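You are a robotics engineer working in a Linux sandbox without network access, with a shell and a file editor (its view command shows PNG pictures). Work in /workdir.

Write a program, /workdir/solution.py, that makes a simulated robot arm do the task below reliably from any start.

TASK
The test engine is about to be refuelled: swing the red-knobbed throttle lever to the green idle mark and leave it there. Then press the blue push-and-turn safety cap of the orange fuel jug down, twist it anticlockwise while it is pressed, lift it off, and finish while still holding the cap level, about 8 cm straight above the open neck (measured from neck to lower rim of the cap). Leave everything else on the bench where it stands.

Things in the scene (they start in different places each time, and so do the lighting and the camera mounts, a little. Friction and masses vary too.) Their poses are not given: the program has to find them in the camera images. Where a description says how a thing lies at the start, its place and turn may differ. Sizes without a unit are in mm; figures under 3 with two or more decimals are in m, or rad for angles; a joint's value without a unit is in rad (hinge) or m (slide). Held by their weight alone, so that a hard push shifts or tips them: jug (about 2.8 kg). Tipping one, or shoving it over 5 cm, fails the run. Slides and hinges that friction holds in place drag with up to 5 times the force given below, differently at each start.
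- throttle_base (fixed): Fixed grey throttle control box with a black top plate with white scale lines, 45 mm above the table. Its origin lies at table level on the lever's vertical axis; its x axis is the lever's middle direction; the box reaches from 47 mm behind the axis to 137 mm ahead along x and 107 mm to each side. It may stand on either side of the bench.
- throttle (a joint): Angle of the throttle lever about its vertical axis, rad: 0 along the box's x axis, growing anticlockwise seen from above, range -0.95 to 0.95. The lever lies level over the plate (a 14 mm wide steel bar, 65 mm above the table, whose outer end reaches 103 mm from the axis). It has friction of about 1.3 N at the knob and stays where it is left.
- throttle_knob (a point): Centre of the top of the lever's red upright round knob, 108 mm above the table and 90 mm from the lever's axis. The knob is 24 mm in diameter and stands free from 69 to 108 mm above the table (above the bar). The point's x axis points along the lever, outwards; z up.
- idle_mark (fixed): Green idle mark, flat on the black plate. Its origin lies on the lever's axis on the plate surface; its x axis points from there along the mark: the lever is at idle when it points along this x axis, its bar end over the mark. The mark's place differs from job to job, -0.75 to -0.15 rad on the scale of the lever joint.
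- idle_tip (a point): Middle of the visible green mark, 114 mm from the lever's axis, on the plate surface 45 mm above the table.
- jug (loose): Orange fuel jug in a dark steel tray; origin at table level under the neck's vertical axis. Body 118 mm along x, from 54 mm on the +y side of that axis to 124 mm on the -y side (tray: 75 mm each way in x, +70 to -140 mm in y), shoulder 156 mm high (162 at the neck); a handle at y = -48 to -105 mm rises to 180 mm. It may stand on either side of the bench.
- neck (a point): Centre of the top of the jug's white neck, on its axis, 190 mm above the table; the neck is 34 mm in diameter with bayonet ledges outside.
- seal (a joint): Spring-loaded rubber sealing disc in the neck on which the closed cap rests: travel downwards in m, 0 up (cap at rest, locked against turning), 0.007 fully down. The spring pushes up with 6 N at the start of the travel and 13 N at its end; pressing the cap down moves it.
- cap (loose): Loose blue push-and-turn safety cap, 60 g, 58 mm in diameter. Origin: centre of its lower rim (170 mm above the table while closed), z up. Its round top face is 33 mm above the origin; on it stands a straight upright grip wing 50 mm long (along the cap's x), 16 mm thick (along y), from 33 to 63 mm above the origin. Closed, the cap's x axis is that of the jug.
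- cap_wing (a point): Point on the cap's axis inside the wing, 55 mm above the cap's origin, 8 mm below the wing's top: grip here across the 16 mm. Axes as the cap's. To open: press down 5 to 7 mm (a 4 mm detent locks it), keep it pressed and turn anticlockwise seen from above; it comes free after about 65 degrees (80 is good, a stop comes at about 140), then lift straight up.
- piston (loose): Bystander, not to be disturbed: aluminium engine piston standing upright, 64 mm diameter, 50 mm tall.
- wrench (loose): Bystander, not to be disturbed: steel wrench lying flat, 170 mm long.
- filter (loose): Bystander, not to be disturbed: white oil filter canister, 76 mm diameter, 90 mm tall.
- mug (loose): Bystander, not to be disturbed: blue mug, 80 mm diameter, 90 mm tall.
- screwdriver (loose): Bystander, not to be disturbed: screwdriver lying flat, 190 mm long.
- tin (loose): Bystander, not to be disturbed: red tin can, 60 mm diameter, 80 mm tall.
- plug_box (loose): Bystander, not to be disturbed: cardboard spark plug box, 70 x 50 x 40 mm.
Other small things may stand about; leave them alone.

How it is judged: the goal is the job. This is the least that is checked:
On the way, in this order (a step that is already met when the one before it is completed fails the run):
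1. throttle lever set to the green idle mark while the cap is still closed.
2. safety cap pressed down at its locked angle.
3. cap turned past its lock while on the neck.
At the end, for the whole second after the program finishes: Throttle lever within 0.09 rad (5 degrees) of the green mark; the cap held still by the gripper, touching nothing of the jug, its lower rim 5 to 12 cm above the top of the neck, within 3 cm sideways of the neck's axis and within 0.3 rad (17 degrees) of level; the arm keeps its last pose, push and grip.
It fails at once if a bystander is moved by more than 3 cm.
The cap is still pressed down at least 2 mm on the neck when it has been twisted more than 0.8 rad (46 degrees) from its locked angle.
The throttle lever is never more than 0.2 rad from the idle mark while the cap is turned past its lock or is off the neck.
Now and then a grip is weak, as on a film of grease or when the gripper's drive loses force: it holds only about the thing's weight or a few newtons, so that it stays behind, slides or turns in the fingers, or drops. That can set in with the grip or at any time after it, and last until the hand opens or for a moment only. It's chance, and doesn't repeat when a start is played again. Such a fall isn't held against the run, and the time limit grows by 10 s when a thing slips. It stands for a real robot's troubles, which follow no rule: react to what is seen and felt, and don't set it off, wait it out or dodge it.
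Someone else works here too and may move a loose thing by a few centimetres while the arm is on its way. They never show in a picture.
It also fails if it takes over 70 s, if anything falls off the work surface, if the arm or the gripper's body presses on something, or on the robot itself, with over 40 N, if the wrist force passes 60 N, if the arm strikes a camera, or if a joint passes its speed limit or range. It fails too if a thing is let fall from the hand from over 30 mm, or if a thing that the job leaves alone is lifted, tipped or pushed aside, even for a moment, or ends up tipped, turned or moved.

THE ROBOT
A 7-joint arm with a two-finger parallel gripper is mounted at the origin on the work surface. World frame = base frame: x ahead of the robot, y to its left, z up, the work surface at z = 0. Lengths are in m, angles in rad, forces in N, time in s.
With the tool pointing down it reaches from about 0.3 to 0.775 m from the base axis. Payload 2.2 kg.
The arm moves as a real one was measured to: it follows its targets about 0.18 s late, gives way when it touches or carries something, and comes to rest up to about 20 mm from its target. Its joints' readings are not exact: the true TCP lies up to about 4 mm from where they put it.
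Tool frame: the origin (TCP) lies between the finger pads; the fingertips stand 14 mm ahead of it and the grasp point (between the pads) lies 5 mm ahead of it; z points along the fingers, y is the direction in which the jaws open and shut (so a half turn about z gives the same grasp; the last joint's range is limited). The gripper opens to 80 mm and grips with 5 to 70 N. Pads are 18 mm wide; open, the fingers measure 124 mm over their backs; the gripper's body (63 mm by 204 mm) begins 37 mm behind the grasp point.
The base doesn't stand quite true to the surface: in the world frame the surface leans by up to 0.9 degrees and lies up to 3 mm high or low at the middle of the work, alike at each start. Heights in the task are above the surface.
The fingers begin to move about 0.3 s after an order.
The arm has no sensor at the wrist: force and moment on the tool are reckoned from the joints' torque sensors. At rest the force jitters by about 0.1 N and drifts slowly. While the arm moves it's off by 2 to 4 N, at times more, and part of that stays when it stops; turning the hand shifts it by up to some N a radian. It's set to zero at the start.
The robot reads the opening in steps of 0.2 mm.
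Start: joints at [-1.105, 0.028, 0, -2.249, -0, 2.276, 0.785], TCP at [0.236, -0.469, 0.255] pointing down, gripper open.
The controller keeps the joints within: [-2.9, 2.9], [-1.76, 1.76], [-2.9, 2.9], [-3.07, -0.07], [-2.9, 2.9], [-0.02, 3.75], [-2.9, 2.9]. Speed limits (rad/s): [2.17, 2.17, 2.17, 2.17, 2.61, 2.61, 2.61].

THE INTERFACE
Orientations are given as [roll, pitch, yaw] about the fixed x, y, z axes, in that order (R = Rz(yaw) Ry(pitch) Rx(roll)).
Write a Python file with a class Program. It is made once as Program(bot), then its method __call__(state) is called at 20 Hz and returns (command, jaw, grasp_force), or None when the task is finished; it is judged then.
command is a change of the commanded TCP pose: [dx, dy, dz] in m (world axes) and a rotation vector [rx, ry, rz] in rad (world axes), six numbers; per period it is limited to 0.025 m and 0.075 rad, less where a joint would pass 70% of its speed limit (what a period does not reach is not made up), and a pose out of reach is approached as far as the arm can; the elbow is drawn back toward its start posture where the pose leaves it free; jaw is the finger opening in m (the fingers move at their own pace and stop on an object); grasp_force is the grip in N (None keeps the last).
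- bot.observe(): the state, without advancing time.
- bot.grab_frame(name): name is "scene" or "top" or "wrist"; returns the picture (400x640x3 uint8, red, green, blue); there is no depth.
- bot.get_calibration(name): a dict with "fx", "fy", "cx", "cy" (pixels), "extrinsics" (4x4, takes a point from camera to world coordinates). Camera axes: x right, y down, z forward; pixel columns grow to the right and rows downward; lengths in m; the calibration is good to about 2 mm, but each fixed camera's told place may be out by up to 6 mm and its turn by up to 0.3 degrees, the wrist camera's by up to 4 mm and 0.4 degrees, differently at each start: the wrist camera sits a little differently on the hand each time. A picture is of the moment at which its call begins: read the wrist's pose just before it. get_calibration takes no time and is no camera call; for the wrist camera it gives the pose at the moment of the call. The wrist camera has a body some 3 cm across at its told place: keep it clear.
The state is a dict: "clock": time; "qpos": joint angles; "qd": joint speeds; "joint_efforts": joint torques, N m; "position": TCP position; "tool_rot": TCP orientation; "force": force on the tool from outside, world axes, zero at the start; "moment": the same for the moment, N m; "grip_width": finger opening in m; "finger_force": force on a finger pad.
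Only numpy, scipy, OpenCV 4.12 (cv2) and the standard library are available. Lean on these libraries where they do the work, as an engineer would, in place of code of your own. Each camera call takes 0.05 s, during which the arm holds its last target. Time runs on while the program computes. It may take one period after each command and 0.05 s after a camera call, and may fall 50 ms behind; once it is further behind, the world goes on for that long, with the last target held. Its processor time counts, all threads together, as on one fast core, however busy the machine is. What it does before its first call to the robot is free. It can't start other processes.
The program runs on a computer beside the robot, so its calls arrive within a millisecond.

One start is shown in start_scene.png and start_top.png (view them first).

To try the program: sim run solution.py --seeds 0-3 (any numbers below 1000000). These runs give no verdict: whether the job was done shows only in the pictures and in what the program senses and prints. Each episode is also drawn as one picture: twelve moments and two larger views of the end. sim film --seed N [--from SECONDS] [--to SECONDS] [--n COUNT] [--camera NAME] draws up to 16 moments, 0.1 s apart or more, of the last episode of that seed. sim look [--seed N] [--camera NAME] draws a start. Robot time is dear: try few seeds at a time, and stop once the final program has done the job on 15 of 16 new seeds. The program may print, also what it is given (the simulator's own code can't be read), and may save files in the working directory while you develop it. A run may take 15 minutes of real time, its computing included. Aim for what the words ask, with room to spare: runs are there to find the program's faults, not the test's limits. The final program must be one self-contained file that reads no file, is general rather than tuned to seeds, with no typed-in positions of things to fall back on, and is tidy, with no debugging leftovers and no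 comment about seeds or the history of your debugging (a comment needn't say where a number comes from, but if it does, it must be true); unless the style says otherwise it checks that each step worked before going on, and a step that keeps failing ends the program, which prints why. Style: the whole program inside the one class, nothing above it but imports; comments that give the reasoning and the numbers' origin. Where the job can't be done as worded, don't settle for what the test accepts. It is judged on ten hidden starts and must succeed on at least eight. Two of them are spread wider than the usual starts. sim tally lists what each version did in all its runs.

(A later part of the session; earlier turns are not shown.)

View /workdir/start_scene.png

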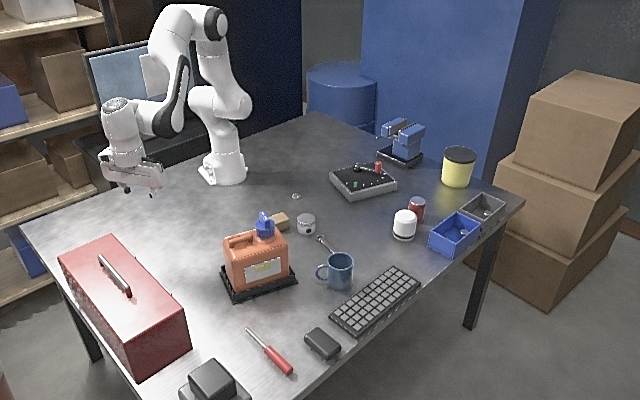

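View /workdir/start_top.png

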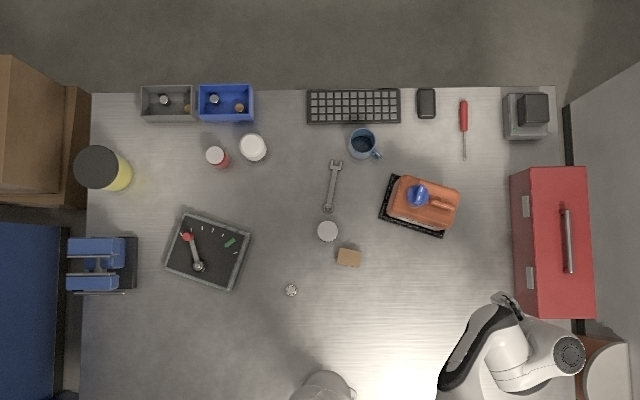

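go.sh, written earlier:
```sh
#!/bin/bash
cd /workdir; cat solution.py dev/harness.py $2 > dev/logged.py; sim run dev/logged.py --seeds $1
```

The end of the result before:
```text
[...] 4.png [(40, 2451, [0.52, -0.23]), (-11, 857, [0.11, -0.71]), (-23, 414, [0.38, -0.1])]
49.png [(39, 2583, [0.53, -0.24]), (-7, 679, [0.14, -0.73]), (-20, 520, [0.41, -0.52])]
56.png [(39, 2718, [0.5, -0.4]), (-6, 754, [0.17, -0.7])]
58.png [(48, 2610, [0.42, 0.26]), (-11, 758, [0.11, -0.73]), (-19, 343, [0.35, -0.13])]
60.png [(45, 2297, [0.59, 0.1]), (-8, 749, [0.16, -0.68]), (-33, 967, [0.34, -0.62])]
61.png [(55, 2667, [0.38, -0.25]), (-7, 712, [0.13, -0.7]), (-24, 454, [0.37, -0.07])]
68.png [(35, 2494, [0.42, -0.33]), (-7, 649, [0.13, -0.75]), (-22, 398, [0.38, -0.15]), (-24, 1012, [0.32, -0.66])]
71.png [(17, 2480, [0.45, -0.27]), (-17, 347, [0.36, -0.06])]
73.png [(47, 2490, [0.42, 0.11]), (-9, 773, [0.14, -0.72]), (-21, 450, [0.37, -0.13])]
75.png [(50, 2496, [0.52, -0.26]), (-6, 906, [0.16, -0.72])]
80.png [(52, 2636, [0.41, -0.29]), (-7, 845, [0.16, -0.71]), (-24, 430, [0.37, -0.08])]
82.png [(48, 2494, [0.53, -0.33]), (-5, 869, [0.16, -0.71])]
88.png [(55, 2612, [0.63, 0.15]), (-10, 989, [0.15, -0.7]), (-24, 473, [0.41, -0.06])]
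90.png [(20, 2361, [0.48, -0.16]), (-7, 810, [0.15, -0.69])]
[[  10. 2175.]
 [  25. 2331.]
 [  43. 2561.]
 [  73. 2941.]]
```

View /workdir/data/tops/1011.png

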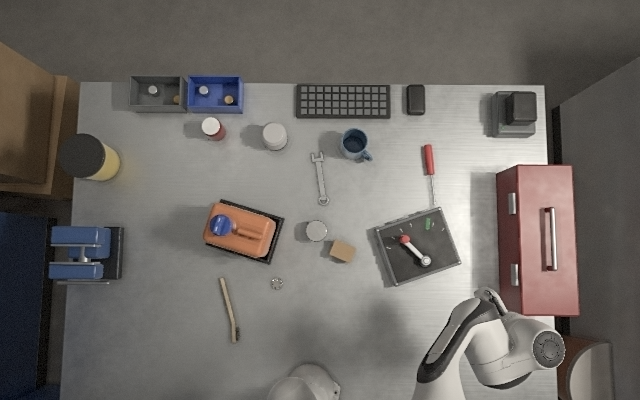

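```bash
cd /workdir && cat solution.py && cat dev/t9.py dev/t7.py dev/coarse.py dev/off.py dev/go.sh dev/ends.py
```

```text
from collections import deque
from itertools import combinations, product
from types import SimpleNamespace

import cv2
import numpy as np
from scipy.ndimage import maximum_filter
from scipy.optimize import least_squares
from scipy.spatial.transform import Rotation


class Program:
    """Set the throttle to idle, then press, twist and lift off the jug's safety cap.

    The top camera only says roughly where things are. The wrist camera then sees each from
    several places, and one fit over those views gives the thing's pose together with the errors
    of the camera mount and of the hand's reported attitude.

    The job is a generator that yields once a period, having set self.ref, the wanted TCP pose.
    A pose is [x, y, z, roll, pitch, yaw]; zero roll and pitch mean fingers down, or cap upright.
    A "wing" is the cap's pose at the middle of the wing's top.
    A "box" is the throttle: [axis x, axis y, height error, lever heading, idle heading].
    """

    # From the task description.
    PERIOD = 0.05
    REACH = 0.85            # 0.775 m, and a margin for parts that stick out beyond the grip
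    PLATE_Z = 0.045
    KNOB_Z = 0.108
    KNOB_RADIUS = 0.012
    LEVER = 0.090
    SHOULDER_Z = 0.156
    WING_Z = 0.233          # closed rim 170 mm + wing top 63 mm
    WING_WIDTH = 0.016
    CAP_RADIUS = 0.029
    LIFT = 0.100            # the closed rim is 20 mm below the neck's top and must end 80 mm above

    # Measured in wrist pictures.
    MARK_CENTRE = 0.110     # lever axis to the centroid of the whole green arrow
    DASH_PITCH = 0.024      # two white dashes, 12 x 4 mm, lie in line on the wing's top
    FINGER_ROW = 290        # the fingers show only below this pixel row

    # Choices.
    TRAVEL_Z = 0.35         # fingertips 10 cm above the cap, the tallest thing in the way
    HOVER_Z = 0.29          # low enough for a good view, fingertips still 4 cm above the cap
    GRIP_DEPTH = 0.007      # TCP below the wing's top: whole pads on it, tips 9 mm off the cap's face
    TWIST = np.radians(88)  # well past the release at 65 degrees, far from the stop at 140
    PRESS = 19.0            # the seal's 13 N and the force reading's error of 2 to 4 N, with margin
    GAIN = 0.13             # share of the pose error corrected per period; more makes the arm ring

    CAUGHT = "the cap is still caught on the neck"
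    DROPPED = "the cap has left the fingers"

    def __init__(self, bot):
        cv2.setNumThreads(1)    # all threads' time is charged, so more of them gain nothing
        self.bot = bot
        self.state = bot.observe()
        position = self.state["position"]
        self.ref = self.down(position, position[2], self.state["tool_rot"][2])
        self.sent = self.ref.copy()
        self.orders = deque([self.sent] * 3, maxlen=3)
        self.expected = deque([self.sent] * 2, maxlen=2)
        self.feedback = np.eye(6)   # projects onto the directions in which errors are corrected
        self.jaw, self.grip_force = 0.08, 20.0
        self.bias = np.zeros(9)     # wrist camera's shift and turn, then the hand's attitude error
        self.tare = None            # force reading just before the latest grip
        self.rest = None            # TCP pose at which the cap was gripped
        self.dash = None            # pixel at which the held cap's near dash ends
        self.steps = self.job()

    def __call__(self, state):
        # The arm answers like a three-period delay and a lightly damped second-order lag (the
        # coefficients are fitted to logged moves). Feeding back only the departure from that
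        # model takes out sag and joint friction without fighting the ordinary lag.
        for _ in range(round((state["clock"] - self.state["clock"]) / self.PERIOD)):
            self.orders.append(self.sent)
            self.expected.append(1.47 * self.expected[1] - 0.61 * self.expected[0] + 0.14 * self.orders[0])
        self.state = state
        try:
            next(self.steps)
        except StopIteration:
            return None
        except RuntimeError as why:
            self.say(f"giving up: {why}")
            return None
        turn = self.attitude(self.ref) * self.attitude(self.sent).inv()
        command = np.r_[self.ref[:3] - self.sent[:3], turn.as_rotvec()]
        command += self.GAIN * self.feedback @ np.clip(self.error(self.expected[1]), -0.02, 0.02)
        self.sent = self.ref.copy()
        return command, self.jaw, self.grip_force

    def say(self, text):
        print(f"{self.state['clock']:5.1f} s  {text}")

    def job(self):
        top = self.look("top")
        mark, cap = self.spot_mark(top), self.spot_cap(top)
        yield from self.set_throttle(mark, self.spot_obstacles(top))
        yield from self.take_cap(cap)

    # ------------------------------------------------------------------ throttle

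    def set_throttle(self, mark, obstacles):
        """Swing the lever, let go and look, until it is within 2 of the 5 degrees allowed."""
        box, offset = yield from self.survey_throttle(mark, obstacles)
        for _ in range(4):
            yield from self.swing(box, offset)
            view = yield from self.look_from(self.at_height(self.knob(box)[2] + 0.04))
            # With knob and mark in one picture, most of the camera's error cancels.
            box[3:] = self.lever_heading(view, box), self.idle_heading(view, box)
            miss = box[3] - box[4]
            self.say(f"lever {miss:+.3f} rad from the idle mark")
            if abs(miss) < 0.035:
                return
        raise RuntimeError("four swings did not leave the lever on the idle mark")

    def survey_throttle(self, mark, obstacles):
        """Return the box and the hand's yaw relative to the lever; end just above the knob.

        Turning the hand between views shows the camera mount's error; changing height shows
        the hand's tilt, which would otherwise put the knob several mm out.
        """
        for first_yaw in (0.0, 0.6, -0.6):
            yield from self.move(self.at_height(self.TRAVEL_Z))
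            views = [(yield from self.look_from(self.down(mark, self.TRAVEL_Z, first_yaw)))]
            box = self.guess_throttle(views[0])
            if box is None:
                continue
            offset = self.clear_grip(box, obstacles)
            knob, yaw = self.knob(box), box[3] + offset
            self.jaw = 0.06
            for z, heading in ((self.HOVER_Z, yaw + np.copysign(1.3, self.mid_yaw(knob) - yaw)),
                               (self.HOVER_Z, yaw), (knob[2] + 0.04, yaw)):
                views.append((yield from self.look_from(self.down(knob, z, heading))))
            box = self.fit_throttle(views, box)
            if box is not None:
                return box, offset
        raise RuntimeError("the wrist camera does not find the lever and its mark")

    def clear_grip(self, box, obstacles):
        """Choose the hand's yaw relative to the lever.

        At zero a pad pushes the knob squarely, which is best. But the gripper's body (63 x 204 mm)
        is then lower than the jug, so turn as little as gives 5 cm of room all along the swing.
        """
        def room(offset):
            gaps = [0.05]
            for angle in np.linspace(box[3], box[4], 7):
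                knob, yaw = box[:2] + self.LEVER * self.unit(angle), angle + offset
                if abs(yaw - self.mid_yaw(knob)) > 2.6:     # the last joint stops at 2.9
                    return -1.0
                x, y = (obstacles - knob) @ self.unit(yaw), (obstacles - knob) @ self.unit(yaw + np.pi / 2)
                gaps.append(np.maximum(abs(x) - 0.032, abs(y) - 0.102).min())
                gaps.append(np.hypot(x - 0.069, y - 0.024).min() - 0.02)    # the camera, as calibrated
            return min(gaps)
        return max(np.radians([0, 30, -30, 60, -60, 90, -90]), key=room)

    def swing(self, box, offset):
        """Grip the knob, carry it round its arc to idle and open the hand."""
        def at(angle, slide=0.0):
            yaw = angle + offset
            xy = box[:2] + self.LEVER * self.unit(angle) + slide * self.unit(yaw)
            return self.down(xy, self.knob(box)[2] - 0.010, yaw)    # fingertips 15 mm above the bar

        start, idle = box[3], box[4]
        yield from self.move(self.down(at(start), self.ref[2], start + offset))
        if (yield from self.descend(at(start))) and (yield from self.close(2 * self.KNOB_RADIUS, 20.0)):
            # Closing centres the knob between the pads but not along them: keep that offset.
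            slide = -self.error(self.ref)[:2] @ self.unit(start + offset)
            shares = self.profile(0.6 + abs(idle - start) / 0.7)
            for tick, share in enumerate(np.r_[shares, np.ones(30)]):
                if tick == len(shares):     # the hand lags, so there is still time to aim from close up
                    idle = self.idle_heading(self.look("wrist"), box)
                angle = start + share * (idle - start)
                # The lever gives only along its arc; feedback any other way would just build force.
                free = np.r_[self.unit(angle + np.pi / 2), np.zeros(4)]
                self.ref, self.feedback = at(angle, slide), np.outer(free, free)
                if np.linalg.norm(self.load()) > 30:    # far more than the lever's 6.5 N at worst
                    self.halt()
                    break
                if tick > len(shares) + 4 and abs(self.error(self.ref) @ free) < 0.001:
                    break
                yield
        yield from self.release(0.06)

    # ----------------------------------------------------------------------- cap

    def take_cap(self, near):
        """Open the cap and hold it up. After trouble let go, look, and go on from where it is."""
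        closed = wing = yield from self.survey_cap(near)
        twist, turned = self.TWIST, False
        for _ in range(5):
            trouble = yield from self.grip_wing(wing)
            seated = np.linalg.norm(wing[:3] - closed[:3]) < 0.008 and not wing[3:5].any()
            if not trouble and seated and wing[5] < closed[5] + twist - 0.15:
                trouble = yield from self.press_and_twist(closed[2] - wing[2], closed[5] + twist)
                turned = turned or self.ref[5] > closed[5] + 0.03
            if not trouble:
                trouble = yield from self.lift(self.along(closed, self.LIFT - self.GRIP_DEPTH))
            if not trouble:
                self.say("holding the cap above the open neck")
                return
            self.say(trouble)
            if trouble == self.CAUGHT:
                twist = min(twist + 0.3, 2.1)   # the stop is at about 2.44
            yield from self.release(0.05)
            yield from self.move(self.along(self.ref, 0.04))
            wing = yield from self.find_cap_again(closed, closed[5] + (self.TWIST - 0.3 if turned else 0))
            if not turned:  # still locked, so it marks the neck even if the jug has been moved
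                closed = wing = self.down(wing, wing[2], wing[5])
        raise RuntimeError(f"five tries at the cap failed; in the last, {trouble}")

    def survey_cap(self, near):
        """Return the closed cap's wing; end just above it. A jug moved between views spoils the fit."""
        for yaw in (0.0, 0.0, 0.8, -0.8):
            self.jaw = 0.08
            yield from self.move(self.at_height(self.TRAVEL_Z))
            views = [(yield from self.look_from(self.down(near, self.TRAVEL_Z, yaw)))]
            # Of the two equal grips, take the one whose twist is in the middle of the joint's range.
            wing = self.guess_wing(views[0], self.WING_Z, self.mid_yaw(near) - self.TWIST / 2)
            if wing is None or abs(wing[2] - self.WING_Z) > 0.02:
                continue
            views.append((yield from self.look_from(self.down(wing, wing[2] + 0.06, wing[5] + self.TWIST))))
            self.jaw = 0.05
            views.append((yield from self.look_from(self.along(wing, 0.035))))
            near, wing = wing, self.fit_wing(views, wing, shift=0.05, pitch=0, doubt=1.0)
            if wing is not None:
                return wing
            self.say("the views of the cap disagree; looking again")
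        raise RuntimeError("the wrist camera does not find the cap's wing")

    def find_cap_again(self, closed, heading):
        """Return the wing of a cap that has been let go. It may hang askew on the neck with its
        dashes turned away, so look from above, then from the far side, then from left and right."""
        self.jaw = 0.08
        yield from self.move(self.at_height(max(self.ref[2], closed[2] + 0.04)))
        for roll, pitch in ((0, 0), (0, -0.6), (0.5, 0), (-0.5, 0)):
            pose = self.along(np.r_[closed[:3], roll, pitch, heading], 0.09)
            views = [(yield from self.look_from(pose))]
            wing = self.guess_wing(views[0], closed[2], heading)
            if wing is None:
                continue
            # A 4 cm step sideways, towards the cap, gives a stereo pair.
            step = self.place(pose, [0, 0.04, 0]) - pose[:3]
            pose[:3] += step if step @ (wing[:3] - self.camera(views[0])[1]) > 0 else -step
            views.append((yield from self.look_from(pose)))
            wing = self.fit_wing(views, wing, shift=0.05, pitch=0.5, doubt=0.1)
            if wing is None:
                continue
            wing[3] = self.fit_roll(views, wing)
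            if np.linalg.norm(wing[3:5]) < 0.07:    # level, within what the views can tell
                wing[3:5] = 0
            # Any steeper or lower, and the gripper's body could meet the jug.
            if np.linalg.norm(wing[3:5]) > 1.1 or wing[2] < self.SHOULDER_Z + 0.04:
                raise RuntimeError("the cap has fallen where it cannot be gripped safely")
            self.jaw = 0.05
            # Tilting the hand changes the joints' errors, so look once more from the gripping attitude.
            view = yield from self.look_from(self.along(wing, 0.04))
            refined = self.fit_wing([view], wing, shift=0.003, pitch=0, doubt=0)
            return wing if refined is None else refined
        raise RuntimeError("the cap cannot be found again")

    def grip_wing(self, wing):
        """This step and the following ones return None if they worked, else what went wrong."""
        if not (yield from self.descend(self.along(wing, -self.GRIP_DEPTH))):
            return "the fingers met something on the way down"
        view = self.look("wrist")
        self.dash = self.project(view, self.place(wing, [0.75 * self.DASH_PITCH, 0, 0]))
        if np.linalg.norm(self.dash_end(view) - self.dash) > 25:
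            return "the cap is no longer where it was seen"
        if not (yield from self.close(self.WING_WIDTH, 50.0)):
            return "the fingers did not close firmly on the wing"
        if np.linalg.norm(self.error(self.ref)[:3]) > 0.007:
            return "closing on the wing dragged the hand aside"
        self.dash = self.dash_end(self.look("wrist"))
< truncated lines 276-604 >
...= maximum_filter(green, 15)) & (green > 4)):
            xy = self.on_plane(view, [column, row], self.PLATE_Z)
            if np.linalg.norm(xy) < self.REACH:
                knob_near = any(np.linalg.norm(red - xy) < 0.18 for red in reds)
                marks.append((knob_near, green[row, column], *xy))
        if not marks:
            raise RuntimeError("no green idle mark in sight")
        return np.array(max(marks)[2:])

    def spot_cap(self, view):
        """The bluest spot on the largest orange thing within reach."""
        orange = cv2.morphologyEx(self.orange(view).astype(np.uint8), cv2.MORPH_OPEN, np.ones((3, 3)))
        jugs = [blob for blob in self.blobs(orange, 600)
                if np.linalg.norm(self.on_plane(view, blob.mean(0), self.SHOULDER_Z)) < self.REACH]
        if not jugs:
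            raise RuntimeError("no orange jug in sight")
        bluish = cv2.GaussianBlur(view.rgb[..., 2] - view.rgb[..., 0], (0, 0), 4)
        pixel = cv2.minMaxLoc(bluish, self.hull_mask(view, max(jugs, key=len)))[3]
        return self.on_plane(view, pixel, self.WING_Z - 0.025)

    def spot_obstacles(self, view):
        """Points on the jug and on other big coloured things, all taken to be as tall as it."""
        coloured = (self.orange(view) | self.red(view) | self.blue(view)).astype(np.uint8)
        coloured = cv2.morphologyEx(coloured, cv2.MORPH_CLOSE, np.ones((5, 5)))
        big = self.blobs(coloured, 900) or [np.argwhere(coloured)[:, ::-1]]
        return self.on_plane(view, np.concatenate(big)[::5], self.SHOULDER_Z)

    # ---------------------------------------------------- wrist camera: throttle

    def find_marks(self, view, z):
        """Green patches as wide as the arrow (11 x 39 mm), clear of the fingers, as plate points."""
        green = self.greenness(view)
        green -= np.median(green)
        marks = []
        for blob in self.blobs(green > 6, 100):
            if self.whole(view, blob) and blob[:, 1].max() < self.FINGER_ROW:
                strength = green[blob[:, 1], blob[:, 0]]
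                points = self.on_plane(view, blob[strength > 0.4 * np.percentile(strength, 80)], z)
                _, _, length, width = self.shape(points)
                if 0.015 < length < 0.05 and 0.007 < width < 0.018:
                    marks.append(points)
        return marks

    def find_knobs(self, view, z):
        """Centres of red knob tops. Only the half of the outline away from the camera is the
        top's rim; the knob's side shows on the other half."""
        knobs = []
        for blob in self.blobs(self.red(view), 300):
            if len(blob) > 20000 or not self.whole(view, blob):
                continue
            outlines, _ = cv2.findContours(self.hull_mask(view, blob), cv2.RETR_EXTERNAL, cv2.CHAIN_APPROX_NONE)
            rim = self.on_plane(view, outlines[0][:, 0], z)
            depth = rim @ self.unit(self.bearing(rim.mean(0) - self.camera(view)[1][:2]))
            rim = rim[depth > depth.max() - 1.15 * self.KNOB_RADIUS]
            fit = least_squares(lambda circle: np.linalg.norm(rim - circle[:2], axis=1) - circle[2],
                                np.r_[rim.mean(0), self.KNOB_RADIUS], loss="soft_l1", f_scale=0.0005)
            if abs(fit.x[2] - self.KNOB_RADIUS) < 0.0025 and fit.fun.std() < 0.001:
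                knobs.append(fit.x[:2])
        return knobs

    def guess_throttle(self, view):
        """The arrow lies along a radius; the axis is at the end that is a lever's length from a knob."""
        best, least = None, 0.015
        for points, knob in product(self.find_marks(view, self.PLATE_Z), self.find_knobs(view, self.KNOB_Z)):
            centre, along, _, _ = self.shape(points)
            for outwards in (along, -along):
                axis, idle = centre - self.MARK_CENTRE * outwards, self.bearing(outwards)
                misfit = abs(np.linalg.norm(knob - axis) - self.LEVER)
                if misfit < least:
                    lever = idle + self.wrap(self.bearing(knob - axis) - idle)
                    best, least = np.r_[axis, 0.0, lever, idle], misfit
        return best

    def fit_throttle(self, views, guess):
        def mark(box):
            return np.r_[box[:2] + self.MARK_CENTRE * self.unit(box[4]), self.PLATE_Z + box[2]]

        knobs, marks = [], []
        for view in views:
            for xy in self.find_knobs(view, self.KNOB_Z):
                if np.linalg.norm(xy - self.knob(guess)[:2]) < 0.025:
                    knobs.append((view, self.project(view, np.r_[xy, self.KNOB_Z])))
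            for points in self.find_marks(view, self.PLATE_Z):
                centre, along, length, _ = self.shape(points)
                if length > 0.033 and np.linalg.norm(centre - mark(guess)[:2]) < 0.025:
                    marks.append((view, self.project(view, np.r_[centre, self.PLATE_Z]), self.bearing(along)))
        if len(knobs) < 3 or not marks:
            return None

        def misses(box, bias):
            out = [self.project(view, self.knob(box), bias) - pixel for view, pixel in knobs]
            for view, pixel, heading in marks:
                out.append(self.project(view, mark(box), bias) - pixel)
                out.append([40 * (self.nearest(heading, box[4]) - box[4])])     # arrow: some 40 pixels long
            return np.concatenate(out)

        return self.adjust(misses, guess, [0.05, 0.05, 0.005, 0.5, 0.5], 1.0)

    def lever_heading(self, view, box):
        for xy in self.find_knobs(view, self.KNOB_Z + box[2]):
            if abs(np.linalg.norm(xy - box[:2]) - self.LEVER) < 0.012:
                return box[4] + self.wrap(self.bearing(xy - box[:2]) - box[4])
        raise RuntimeError("the knob is not to be seen after the swing")

    def idle_heading(self, view, box):
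        """From the arrow's tail, which the bar never covers; the known heading if that is hidden."""
        for points in self.find_marks(view, self.PLATE_Z + box[2]):
            tail = points[np.linalg.norm(points - box[:2], axis=1) > 0.112]
            if len(tail) > 50:
                change = self.wrap(self.bearing(tail.mean(0) - box[:2]) - box[4])
                if abs(change) < 0.1:
                    return box[4] + change
        return box[4]

    # --------------------------------------------------------- wrist camera: cap

    def find_dashes(self, view):
        """Oblong white patches on blue. The cap is glossy and its skirt mirrors the jug, so the
        dashes are a surer guide than its outline. They are brighter and paler than the wing;
        under glare only paler."""
        # From closest, the wing's top looks about 60 pixels wide and a dash about 20.
        on_blue = cv2.morphologyEx(self.blue(view).astype(np.uint8), cv2.MORPH_CLOSE, np.ones((61, 61)))
        r, _, b = cv2.split(view.rgb)
        bright, pale = (cv2.morphologyEx(cue, cv2.MORPH_TOPHAT, np.ones((29, 29))) * on_blue
                        for cue in (r, np.minimum(r - b, 0)))
        dashes = []
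        for cue in (np.sqrt(bright * pale), pale):
            for blob in self.blobs((cue > 8) & (cue > 0.6 * cv2.dilate(cue, np.ones((9, 9)))), 25):
                _, _, length, width = self.shape(blob)
                box_area = np.add(cv2.minAreaRect(blob.astype(np.int32))[1], 1).prod()
                lit = np.median(bright[blob[:, 1], blob[:, 0]]) > 5
                if lit and 1.5 * width < length < 8 * width and len(blob) > 0.7 * box_area:
                    dashes.append(blob)
        return dashes

    def find_wing(self, view):
        """Pixels of the two dashes: alike, in line, each half their pitch long and a sixth wide."""
        best, least = None, 0.6
        dashes = [self.shape(blob) for blob in self.find_dashes(view) if self.whole(view, blob)]
        for pair in combinations(dashes, 2):
            centres, alongs, lengths, widths = map(np.array, zip(*pair))
            step = centres[1] - centres[0]
            pitch = np.linalg.norm(step)
            if pitch > 20:
                misfit = (2 * abs(lengths.sum() / pitch - 1) + abs(widths.sum() / pitch - 1 / 3)
                          + (np.ptp(lengths) + np.ptp(widths)) / pitch
                          + np.arccos(np.minimum(abs(alongs @ step) / pitch, 1)).sum())
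                if misfit < least:
                    best, least = centres, misfit
        return best

    def guess_wing(self, view, z, heading):
        """A level wing from one view, its distance from the dashes' apparent pitch."""
        pixels = self.find_wing(view)
        if pixels is None:
            return None
        ends, eye = self.on_plane(view, pixels, z), self.camera(view)[1]
        step = ends[1] - ends[0]
        middle = eye + (np.r_[ends.mean(0), z] - eye) * self.DASH_PITCH / np.linalg.norm(step)
        return self.down(middle, middle[2], self.nearest(self.bearing(step), heading))

    def fit_wing(self, views, guess, shift, pitch, doubt):
        """Fit the wing to its dashes; the guess may be out by `shift` in place, `pitch` in pitch."""
        def dashes(view, wing, bias=None):
            return self.project(view, self.place(wing, np.outer([-0.5, 0.5], [self.DASH_PITCH, 0, 0])), bias)

        seen = []
        for view in views:
            pixels = self.find_wing(view)
            if pixels is not None:
                first, second = dashes(view, guess)
                seen.append((view, pixels[np.argsort(pixels @ (second - first))]))
        if len(seen) < min(2, len(views)):
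            return None
        return self.adjust(lambda wing, bias: np.ravel([dashes(view, wing, bias) - at for view, at in seen]),
                           guess, [shift, shift, shift, 0, pitch, 0.5], doubt)

    def fit_roll(self, views, wing):
        """Two dashes cannot show a roll about their own line: take the roll at which the cap's
        outline covers most blue. Other pixels count little, as the skirt may look brown."""
        ring = self.CAP_RADIUS * self.unit(np.linspace(0, 2 * np.pi, 24)).T
        skirt = [[x, y, z] for x, y in ring for z in (-0.030, -0.063)]
        blade = list(product((-0.025, 0.025), (-0.008, 0.008), (0, -0.030)))
        rolls = np.linspace(-1.2, 1.2, 81)
        scores = np.zeros(len(rolls))
        for view in views:
            blue = self.blue(view).astype(np.uint8)
            for i, roll in enumerate(rolls):
                pose = np.r_[wing[:3], roll, wing[4:]]
                outline = self.hull_mask(view, *(self.project(view, self.place(pose, part))
                                                 for part in (skirt, blade)))
                scores[i] += cv2.countNonZero(outline & blue) - 0.3 * cv2.countNonZero(outline)
        return rolls[scores.argmax()]

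    def dash_end(self, view):
        """The upper end of the nearest upright dash between the fingers; the lower end may be out
        of the picture. If glare hides it the picture tells nothing, and self.dash stands."""
        ends = []
        for blob in self.find_dashes(view):
            centre, along, _, width = self.shape(blob)
            top = blob[:, 1].min()
            if 9 < width < 28 and abs(along[1]) > 0.8 and abs(centre[0] - self.dash[0]) < 50:
                ends.append(np.array([blob[blob[:, 1] < top + 12, 0].mean(), top]))
        return min(ends, key=lambda end: np.linalg.norm(end - self.dash), default=self.dash)
from off import *
import coarse,glob,os
rows=[]
for f in sorted(glob.glob('/workdir/data/tops/*.png')):
    im=cv2.imread(f);v=V('top',coarse.cal,im[...,::-1])
    o=cv2.morphologyEx(P.orange(v).astype('u1'),cv2.MORPH_OPEN,np.ones((3,3)))
    bl=cv2.GaussianBlur(v.rgb[...,2]-v.rgb[...,0],(0,0),4);c=[]
    for x in P.blobs(o,300):
        xy=P.on_plane(v,x.mean(0),.156)
        if np.linalg.norm(xy)<.95: c.append((round(cv2.minMaxLoc(bl,P.hull_mask(v,x))[1]),len(x),xy.round(2).tolist()))
    c.sort(reverse=True);rows.append(c[0][:2])
    if len(c)>1 and (c[1][1]>600 or c[1][0]>0) or c[0][0]<20 or c[0][1]<1700: print(os.path.basename(f),c)
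print(np.percentile(rows,[0,5,50,100],axis=0))
from off import *
import coarse,glob
out=[]
for i in range(2,62):
    im=cv2.imread(f'pics/look_{i}.png');v=V('top',coarse.cal,im[...,::-1])
    m,c,o=P.spot_mark(v),P.spot_cap(v),P.spot_obstacles(v)
    for q in P.project(v,np.c_[o,o[:,0]*0+.156]).round().astype(int): im[q[1],q[0]]=(0,255,255)
    for q,z in ((m,.045),(c,.208)): cv2.circle(im,P.project(v,np.r_[q,z]).round().astype(int),14,(255,0,255),2)
    cv2.putText(im,str(i-2),(100,330),0,1.2,(0,0,255),3)
    out.append(cv2.resize(im[100:340,60:580],None,fx=.62,fy=.62,interpolation=cv2.INTER_AREA))
cv2.imwrite('dev/t2.png',np.vstack([np.hstack(out[i:i+6]) for i in range(0,60,6)]))
import cv2,numpy as np
cal={'fx': 458.7, 'fy': 458.7, 'cx': 322.3, 'cy': 199.4, 'extrinsics': np.array([[-0.0073, -0.9953,  0.0967,  0.4397],[-0.9999,  0.0066, -0.0077, -0.0199],[ 0.007 , -0.0967, -0.9953,  1.4113],[0,0,0,1]])}
def up(uv,z):
    E=cal['extrinsics'];d=E[:3,:3]@[(uv[0]-cal['cx'])/cal['fx'],(uv[1]-cal['cy'])/cal['fy'],1]
    return E[:3,3]+d*(z-E[2,3])/d[2]
def masks(im):
    hsv=cv2.cvtColor(cv2.GaussianBlur(im,(3,3),0),cv2.COLOR_BGR2HSV);h,s,v=[hsv[...,i].astype(int) for i in range(3)]
    return dict(blue=(h>100)&(h<130)&(s>90)&(v>30),orange=(h>5)&(h<18)&(s>100)&(v>50),red=((h<5)|(h>170))&(s>90)&(v>40),green=(h>45)&(h<85)&(s>55)&(v>40))
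if __name__=='__main__':
  out=[]
  for i in range(2,26):
    im=cv2.imread(f'pics/look_{i}.png');m=masks(im)
    o=im//3
    for k,c in dict(blue=(255,0,0),orange=(0,160,255),red=(0,0,255),green=(0,255,0)).items(): o[m[k]]=c
    out.append(o[60:330,100:560])
    n,l,st,ce=cv2.connectedComponentsWithStats(m['green'].astype('u1'));j=1+st[1:,4].argmax()
    g=up(ce[j],.045)
    n2,l,st2,ce2=cv2.connectedComponentsWithStats(m['blue'].astype('u1'))
    org=cv2.blur(m['orange'].astype('f4'),(41,41))
    j2=max(range(1,n2),key=lambda k:org[int(ce2[k][1]),int(ce2[k][0])]*(150<st2[k,4]<700))
    print(i-2,n-1,st[j,4],g.round(3),st2[j2,4],up(ce2[j2],.21).round(3), cv2.cvtColor(im,cv2.COLOR_BGR2HSV)[int(ce[j][1]),int(ce[j][0])])
  cv2.imwrite('dev/t.png',np.vstack([np.hstack(out[i*4:i*4+4]) for i in range(6)]))
  print(up((501,172),0),up((522,163),.15),up((522,163),.12))
import sys,pickle,numpy as np,cv2
sys.path.insert(0,'/workdir')
from solution import Program
class Bot:
    def observe(s): return dict(clock=0,position=np.zeros(3),tool_rot=np.array([np.pi,0,0]))
    def get_calibration(s,n): return s.c
    def grab_frame(s,n): return s.im
b=Bot();P=Program(b)
def V(n,c,im): b.c=c;b.im=im;return P.look(n)
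#!/bin/bash
cd /workdir; cat solution.py dev/harness.py $2 > dev/logged.py; sim run dev/logged.py --seeds $1
import sys,glob,cv2,numpy as np
ims=[cv2.imread(glob.glob(f'/workdir/pics/film_*_{s}.png')[0]) for s in sys.argv[1:]]
ims=[np.hstack([cv2.resize(np.vstack([i[:225,:300],i[450:675,900:]]),(300,450)),i[675:]]) for i in ims]
cv2.imwrite('/workdir/dev/t.png',np.vstack(ims))
```

```bash
cd /workdir && sed -n 274,450p solution.py
```

```bash
cd /workdir && sed -n 450,625p solution.py
```

```text
            return "closing on the wing dragged the hand aside"
        self.dash = self.dash_end(self.look("wrist"))
        self.rest = np.r_[self.state["position"], self.ref[3:]]
        return None

    def grip_trouble(self, look, allowed=12):
        """A failing drive shows in the fingers' force; a greasy grip only in the picture,
        where the near dash moves about 4 pixels for each mm that the cap slides."""
        shift = np.linalg.norm(self.dash_end(self.look("wrist")) - self.dash) if look else 0.0
        gap = self.state["grip_width"] - self.WING_WIDTH
        weak = gap > 0.003 or self.state["finger_force"] < 0.3 * self.grip_force
        if gap < -0.003 or (weak and shift > 80):
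            return self.DROPPED
        if weak:
            return "the grip has gone weak"
        return "the cap has slid in the fingers" if shift > allowed else None

    def press_and_twist(self, sunk, open_yaw):
        """Press the cap, already `sunk` below its closed height, home; twist it; ease off."""
        start, press = self.ref.copy(), self.PRESS
        for _ in range(100):
            # The arm yields about 1.5 mm per N, and not straight up: steer by force in all three
            # directions, so that pressing does not also shove the jug sideways.
            self.ref[:3] += np.clip(1e-4 * (self.load() - [0, 0, press]), -0.0012, 0.0012)
            depth = sunk + self.rest[2] - self.state["position"][2]
            if self.grip_trouble(look=False):
                break
            if self.load()[2] > press - 2:
                if depth > 0.006 or press > 30:
                    break
                press += 0.5
            yield
        trouble = self.grip_trouble(look=True) or (depth < 0.005 and "the cap does not go down")
        if not trouble:
            self.say(f"cap pressed {1000 * depth:.1f} mm with {self.load()[2]:.0f} N")
            trouble = yield from self.twist(open_yaw, press)
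        self.rest[5] = self.ref[5]
        yield from self.move(np.r_[start[:5], self.ref[5]], 0.08)
        return trouble or self.grip_trouble(look=True)

    def twist(self, open_yaw, press):
        # Turning the hand spoils the sideways force reading, so only the vertical one is steered.
        self.feedback = np.diag([0, 0, 0, 0, 0, 1.0])
        start, trouble, still = self.ref[5], None, 0
        for share in np.r_[self.profile(0.5 + open_yaw - start), np.ones(8)]:
            self.ref[2] += np.clip(0.6e-4 * (self.load()[2] - press), -0.001, 0.001)
            trouble = trouble or self.grip_trouble(look=False)
            if abs(self.error(self.expected[1])[5]) > 0.2:
                trouble = trouble or "the cap does not turn"
            if not trouble:
                self.ref[5] = start + share * (open_yaw - start)
            elif (still := still + 1) > 8:      # keep pressing until the lagging hand has stopped
                break
            yield
        self.feedback = np.zeros((6, 6))
        return trouble

    def lift(self, end):
        """Draw the cap slowly off the neck along its own axis, then raise it level to `end`."""
        self.feedback = np.eye(6)
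        clear = self.along(self.rest, 0.03)
        for pose, speed in ((clear, 0.05), (self.down(end, end[2], clear[5]), 0.15)):
            for tick, self.ref in enumerate(self.path(pose, speed)):
                trouble = self.grip_trouble(look=tick % 4 == 3)
                if self.load()[2] < -10:    # about 20 N on the neck would begin to tip the jug
                    trouble = self.CAUGHT
                if trouble:
                    return (yield from self.put_back(clear, trouble))
                yield
        # While the arm comes to rest, the cap must not creep in the fingers by even 1 mm.
        trouble = self.grip_trouble(look=True)
        if not trouble:
            self.dash = self.dash_end(self.look("wrist"))
            yield from self.settle(0.004)
            trouble = self.grip_trouble(look=True, allowed=4)
        if not trouble and np.linalg.norm(self.error(self.ref)[:3]) > 0.015:
            trouble = "the arm does not reach the holding pose"
        return trouble and (yield from self.put_back(clear, trouble))

    def put_back(self, clear, trouble):
        """Lower a cap that is still in the hand to where it was, so that letting go is no drop."""
        self.halt()
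        for pose, speed in ((clear, 0.2), (self.rest, 0.05)):
            if trouble != self.DROPPED and self.ref[2] > pose[2]:
                for tick, self.ref in enumerate(np.r_[self.path(pose, speed), [pose] * 4]):
                    if self.grip_trouble(look=tick % 4 == 0) == self.DROPPED:
                        trouble = self.DROPPED
                    if trouble == self.DROPPED or self.load()[2] > 6:
                        self.halt()
                        return trouble
                    yield
        return trouble

    # ------------------------------------------------------------------ geometry

    @staticmethod
    def wrap(angle):
        return (angle + np.pi) % (2 * np.pi) - np.pi

    def nearest(self, heading, wanted):
        """Of a line's two headings, the one nearer to `wanted`."""
        return wanted + self.wrap(2 * (heading - wanted)) / 2

    @staticmethod
    def unit(angle):
        return np.array([np.cos(angle), np.sin(angle)])

    @staticmethod
    def bearing(xy):
        return np.arctan2(xy[..., 1], xy[..., 0])

    @staticmethod
    def down(xy, z, yaw):
        return np.array([xy[0], xy[1], z, 0.0, 0.0, yaw])

    @staticmethod
    def place(pose, points):
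        return pose[:3] + Rotation.from_euler("xyz", pose[3:]).apply(points)

    def along(self, pose, height):
        return np.r_[self.place(pose, [0, 0, height]), pose[3:]]

    def at_height(self, z):
        return np.r_[self.ref[:2], z, self.ref[3:]]

    def mid_yaw(self, xy):
        """The yaw over xy that centres the last joint, which is at pi/4 when the hand faces outwards."""
        return self.bearing(xy) + np.pi / 4

    def knob(self, box):
        return np.r_[box[:2] + self.LEVER * self.unit(box[3]), self.KNOB_Z + box[2]]

    def lean(self, position, bias):
        """Rotation vector from the hand's reported attitude to its true one. It comes from the
        joints' errors, so it is kept in axes that swing round with the arm."""
        out = self.bearing(position)
        return np.r_[bias[6] * self.unit(out) + bias[7] * self.unit(out + np.pi / 2), bias[8]]

    def attitude(self, pose):
        """What the joints must report for the hand truly to have this pose's attitude."""
        wanted = Rotation.from_euler("xyz", pose[3:] + [np.pi, 0, 0])
        return Rotation.from_rotvec(-self.lean(pose, self.bias)) * wanted

    def error(self, pose):
        turn = self.attitude(pose) * Rotation.from_euler("xyz", self.state["tool_rot"]).inv()
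        return np.r_[pose[:3] - self.state["position"], turn.as_rotvec()]

    # -------------------------------------------------------------------- motion

    def load(self):
        return self.state["force"] - self.tare

    def profile(self, seconds):
        """A smooth step from 0 to 1, a value per period; its top speed is 1.5 times its mean."""
        t = np.linspace(0, 1, max(1, round(seconds / self.PERIOD)) + 1)[1:]
        return t * t * (3 - 2 * t)

    def path(self, pose, speed):
        """Poses from self.ref to `pose`, at no more than `speed`, 1.3 rad/s and about 1 m/s^2.
        Tilting swings the whole forearm, so it is done slower than turning."""
        way = pose - self.ref
        length, angle = np.linalg.norm(way[:3]), np.linalg.norm(way[3:] * [1.5, 1.5, 1])
        seconds = max(1.5 * length / speed, 1.5 * angle / 1.3, 2.4 * np.sqrt(length))
        return self.ref + np.outer(self.profile(seconds), way)

    def move(self, pose, speed=0.4):
        for self.ref in self.path(pose, speed):
            yield

    def settle(self, tolerance):
        """Wait for the arm to rest at self.ref. It is soft enough to forgive what 1.5 s leaves."""
        calm = 0
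        for _ in range(30):
            miss = self.error(self.ref)
            near = np.linalg.norm(miss[:3]) < tolerance and np.linalg.norm(miss[3:]) < 8 * tolerance
            calm = calm + 1 if near and abs(self.state["qd"]).max() < 0.04 else 0
            if calm >= 2:
```

```text
            if calm >= 2:
                return
            yield

    def halt(self):
        """Take back the part of the move that the lagging arm has not made yet."""
        self.ref = np.r_[self.state["position"], self.ref[3:]]

    def look_from(self, pose):
        """A picture comes with its own camera pose, so the arm need only have slowed down."""
        yield from self.move(pose)
        for _ in range(8):
            yield
        return self.look("wrist")

    def descend(self, pose):
        """Lower the open hand round a thing; return False if it lands on something instead."""
        self.tare = self.state["force"]
        for self.ref in np.r_[self.path(pose, 0.06), [pose] * 5]:
            if self.load()[2] > 8:      # twice the reading's usual error in motion
                self.halt()
                return False
            yield
        yield from self.settle(0.0015)
        return True

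    def close(self, width, force):
        """Grip; return whether something of this width is held firmly."""
        self.tare = self.state["force"]
        self.jaw, self.grip_force = 0.0, force
        self.feedback = np.zeros((6, 6))    # the gripped thing now has a say in where the hand is
        for _ in range(30):
            yield
            if self.state["finger_force"] > 0.7 * force:
                break
        yield
        return abs(self.state["grip_width"] - width) < 0.003 and self.state["finger_force"] > 0.5 * force

    def release(self, width):
        self.jaw = width
        self.feedback = np.zeros((6, 6))
        for _ in range(30):
            yield
            if self.state["grip_width"] > width - 0.01:
                self.feedback = np.eye(6)
                return
        raise RuntimeError("the fingers do not open")

    # ------------------------------------------------------------------- cameras

    def look(self, name):
        cal, tcp = self.bot.get_calibration(name), self.bot.observe()["position"]
        rgb = cv2.GaussianBlur(self.bot.grab_frame(name).astype(np.float32), (0, 0), 0.8)
        return SimpleNamespace(rgb=rgb, tcp=tcp, on_hand=name == "wrist", told=np.array(cal["extrinsics"]),
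                               focal=np.array([cal["fx"], cal["fy"]]), centre=np.array([cal["cx"], cal["cy"]]))

    def camera(self, view, bias=None):
        """The camera's axes and place, the wrist camera's corrected for the fitted errors."""
        axes, eye = view.told[:3, :3], view.told[:3, 3]
        if not view.on_hand:
            return axes, eye
        bias = self.bias if bias is None else bias
        lean = cv2.Rodrigues(self.lean(view.tcp, bias))[0]
        return lean @ axes @ cv2.Rodrigues(bias[3:6])[0], view.tcp + lean @ (eye + axes @ bias[:3] - view.tcp)

    def project(self, view, points, bias=None):
        axes, eye = self.camera(view, bias)
        local = (np.asarray(points) - eye) @ axes
        return view.centre + view.focal * local[..., :2] / local[..., 2:]

    def on_plane(self, view, pixels, z):
        """The x, y at which the pixels' rays reach height z."""
        axes, eye = self.camera(view)
        rays = ((np.asarray(pixels) - view.centre) / view.focal) @ axes[:, :2].T + axes[:, 2]
        return eye[:2] + rays[..., :2] * (z - eye[2]) / rays[..., 2:]

    def adjust(self, misses, guess, spread, doubt):
        """Fit a thing's pose and self.bias to the pixel errors misses(pose, bias).

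        `spread` says how far each part of the guess may be out, `doubt` scales the same for the
        bias: the told 4 mm and 0.4 degrees are taken as about two deviations, and the hand may
        lean a degree or two. Features are good to half a pixel; returns None if one is 3 out.
        """
        start = np.r_[self.bias, guess]
        scale = np.r_[doubt * np.r_[[0.0025] * 3, [0.004] * 3, 0.02, 0.02, 0.01], spread]

        def residuals(steps):
            bias, pose = np.split(start + steps * scale, [9])
            return np.r_[misses(pose, bias) / 0.5, steps]

        steps = least_squares(residuals, np.zeros(len(start)), method="lm").x
        bias, pose = np.split(start + steps * scale, [9])
        if abs(misses(pose, bias)).max() > 3:
            return None
        self.bias = bias
        return pose

    # Glare from the steel bench adds white to things, so colours are told mainly by differences
    # between channels, which white leaves alone.

    @staticmethod
    def greenness(view):
        r, g, b = cv2.split(view.rgb)
        return np.maximum(g - np.maximum(r, b), 0)

    @staticmethod
    def red(view):
        r, g, b = cv2.split(view.rgb)
        return (r - g > 0.1 * r + 10) & (abs(g - b) < 0.25 * (r - g))

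    @staticmethod
    def orange(view):
        r, g, b = cv2.split(view.rgb)
        return (r - b > 0.1 * r + 12) & (g - b > 0.15 * (r - b)) & (g - b < 0.5 * (r - b))

    @staticmethod
    def blue(view):
        r, g, b = cv2.split(view.rgb)
        return (b - r > 0.07 * b + 9) & (b - g > 0.5 * (b - r))

    @staticmethod
    def blobs(mask, least):
        """The (column, row) pixels of each connected patch of at least that many."""
        _, labels, stats, _ = cv2.connectedComponentsWithStats(mask.astype(np.uint8))
        return [np.argwhere(labels[y:y + h, x:x + w] == label)[:, ::-1] + [x, y]
                for label, (x, y, w, h, area) in enumerate(stats.tolist()) if label and area >= least]

    @staticmethod
    def hull_mask(view, *shapes):
        mask = np.zeros(view.rgb.shape[:2], np.uint8)
        for pixels in shapes:
            cv2.fillConvexPoly(mask, cv2.convexHull(np.round(pixels).astype(np.int32)), 1)
        return mask

    @staticmethod
    def whole(view, pixels):
        return pixels.min() > 0 and (pixels.max(0) < np.array(view.rgb.shape[1::-1]) - 1).all()

    @staticmethod
    def shape(points):
        """Centre, long direction, length and width of the rectangle with the points' moments."""
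        spread, axes = np.linalg.eigh(np.cov(points.T))
        width, length = np.sqrt(12 * np.maximum(spread, 0))
        return points.mean(0), axes[:, 1], length, width

    # ------------------------------------------- top camera: about 3 mm to a pixel

    def spot_mark(self, view):
        """The greenest spot within reach, by preference with a knob-sized red patch near it."""
        green = cv2.GaussianBlur(self.greenness(view), (0, 0), 1.0)
        green -= cv2.blur(green, (21, 21))
        reds = [self.on_plane(view, blob.mean(0), self.KNOB_Z)
                for blob in self.blobs(self.red(view), 15) if len(blob) < 200]
        marks = []
        for row, column in np.argwhere((green == maximum_filter(green, 15)) & (green > 4)):
            xy = self.on_plane(view, [column, row], self.PLATE_Z)
            if np.linalg.norm(xy) < self.REACH:
                knob_near = any(np.linalg.norm(red - xy) < 0.18 for red in reds)
                marks.append((knob_near, green[row, column], *xy))
        if not marks:
            raise RuntimeError("no green idle mark in sight")
        return np.array(max(marks)[2:])

    def spot_cap(self, view):
        """The bluest spot on the largest orange thing within reach."""
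        orange = cv2.morphologyEx(self.orange(view).astype(np.uint8), cv2.MORPH_OPEN, np.ones((3, 3)))
        jugs = [blob for blob in self.blobs(orange, 600)
                if np.linalg.norm(self.on_plane(view, blob.mean(0), self.SHOULDER_Z)) < self.REACH]
        if not jugs:
            raise RuntimeError("no orange jug in sight")
        bluish = cv2.GaussianBlur(view.rgb[..., 2] - view.rgb[..., 0], (0, 0), 4)
        pixel = cv2.minMaxLoc(bluish, self.hull_mask(view, max(jugs, key=len)))[3]
        return self.on_plane(view, pixel, self.WING_Z - 0.025)

    def spot_obstacles(self, view):
        """Points on the jug and on other big coloured things, all taken to be as tall as it."""
```

```bash
cd /workdir && python3 - <<'E'
s=open('solution.py').read()
old=s[s.index('    def spot_cap(self, view):'):s.index('    def spot_obstacles(self, view):')]
new='''    def spot_cap(self, view):
        """The bluest spot on any big orange thing within reach. Glare can make a red thing look
        orange, but only the jug has blue on it. The jug covers over 2000 pixels."""
        orange = cv2.morphologyEx(self.orange(view).astype(np.uint8), cv2.MORPH_OPEN, np.ones((3, 3)))
        jugs = [blob for blob in self.blobs(orange, 800)
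                if np.linalg.norm(self.on_plane(view, blob.mean(0), self.SHOULDER_Z)) < self.REACH]
        if not jugs:
            raise RuntimeError("no orange jug in sight")
        bluish = cv2.GaussianBlur(view.rgb[..., 2] - view.rgb[..., 0], (0, 0), 4)
        pixel = cv2.minMaxLoc(bluish, self.hull_mask(view, *jugs))[3]
        return self.on_plane(view, pixel, self.WING_Z - 0.025)

'''
open('solution.py','w').write(s.replace(old,new))
E
cat > dev/t10.py <<'E'
from off import *
import coarse,glob,os
out=[];ms=[];cs=[]
fs=sorted(glob.glob('/workdir/data/tops/*.png'))
for f in fs:
    im=cv2.imread(f);v=V('top',coarse.cal,im[...,::-1])
    m,c=P.spot_mark(v),P.spot_cap(v);ms.append(m);cs.append(c)
    big=cv2.copyMakeBorder(im,40,40,40,40,cv2.BORDER_CONSTANT);t=[]
    for q,z in ((m,.045),(c,.208)):
        x,y=P.project(v,np.r_[q,z]).round().astype(int)
        cr=big[y+8:y+72,x+8:x+72].copy();cv2.circle(cr,(32,32),13,(255,0,255),1);t.append(cr)
    t=np.hstack(t);cv2.putText(t,os.path.basename(f)[:-4],(0,9),0,.35,(0,255,255),1);out.append(t)
while len(out)%13: out.append(out[0]*0)
cv2.imwrite('/workdir/dev/t2.png',np.vstack([np.hstack(out[i:i+13]) for i in range(0,len(out),13)]))
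print(len(fs),np.percentile(np.abs(ms),[0,100],axis=0),np.percentile(np.abs(cs),[0,100],axis=0))
E
cd dev && python3 t10.py
```

View /workdir/dev/t2.png

```text
221 [[0.43413555 0.04234414]
 [0.70496171 0.48990447]] [[0.33434143 0.11097621]
 [0.66808554 0.40991656]]
```

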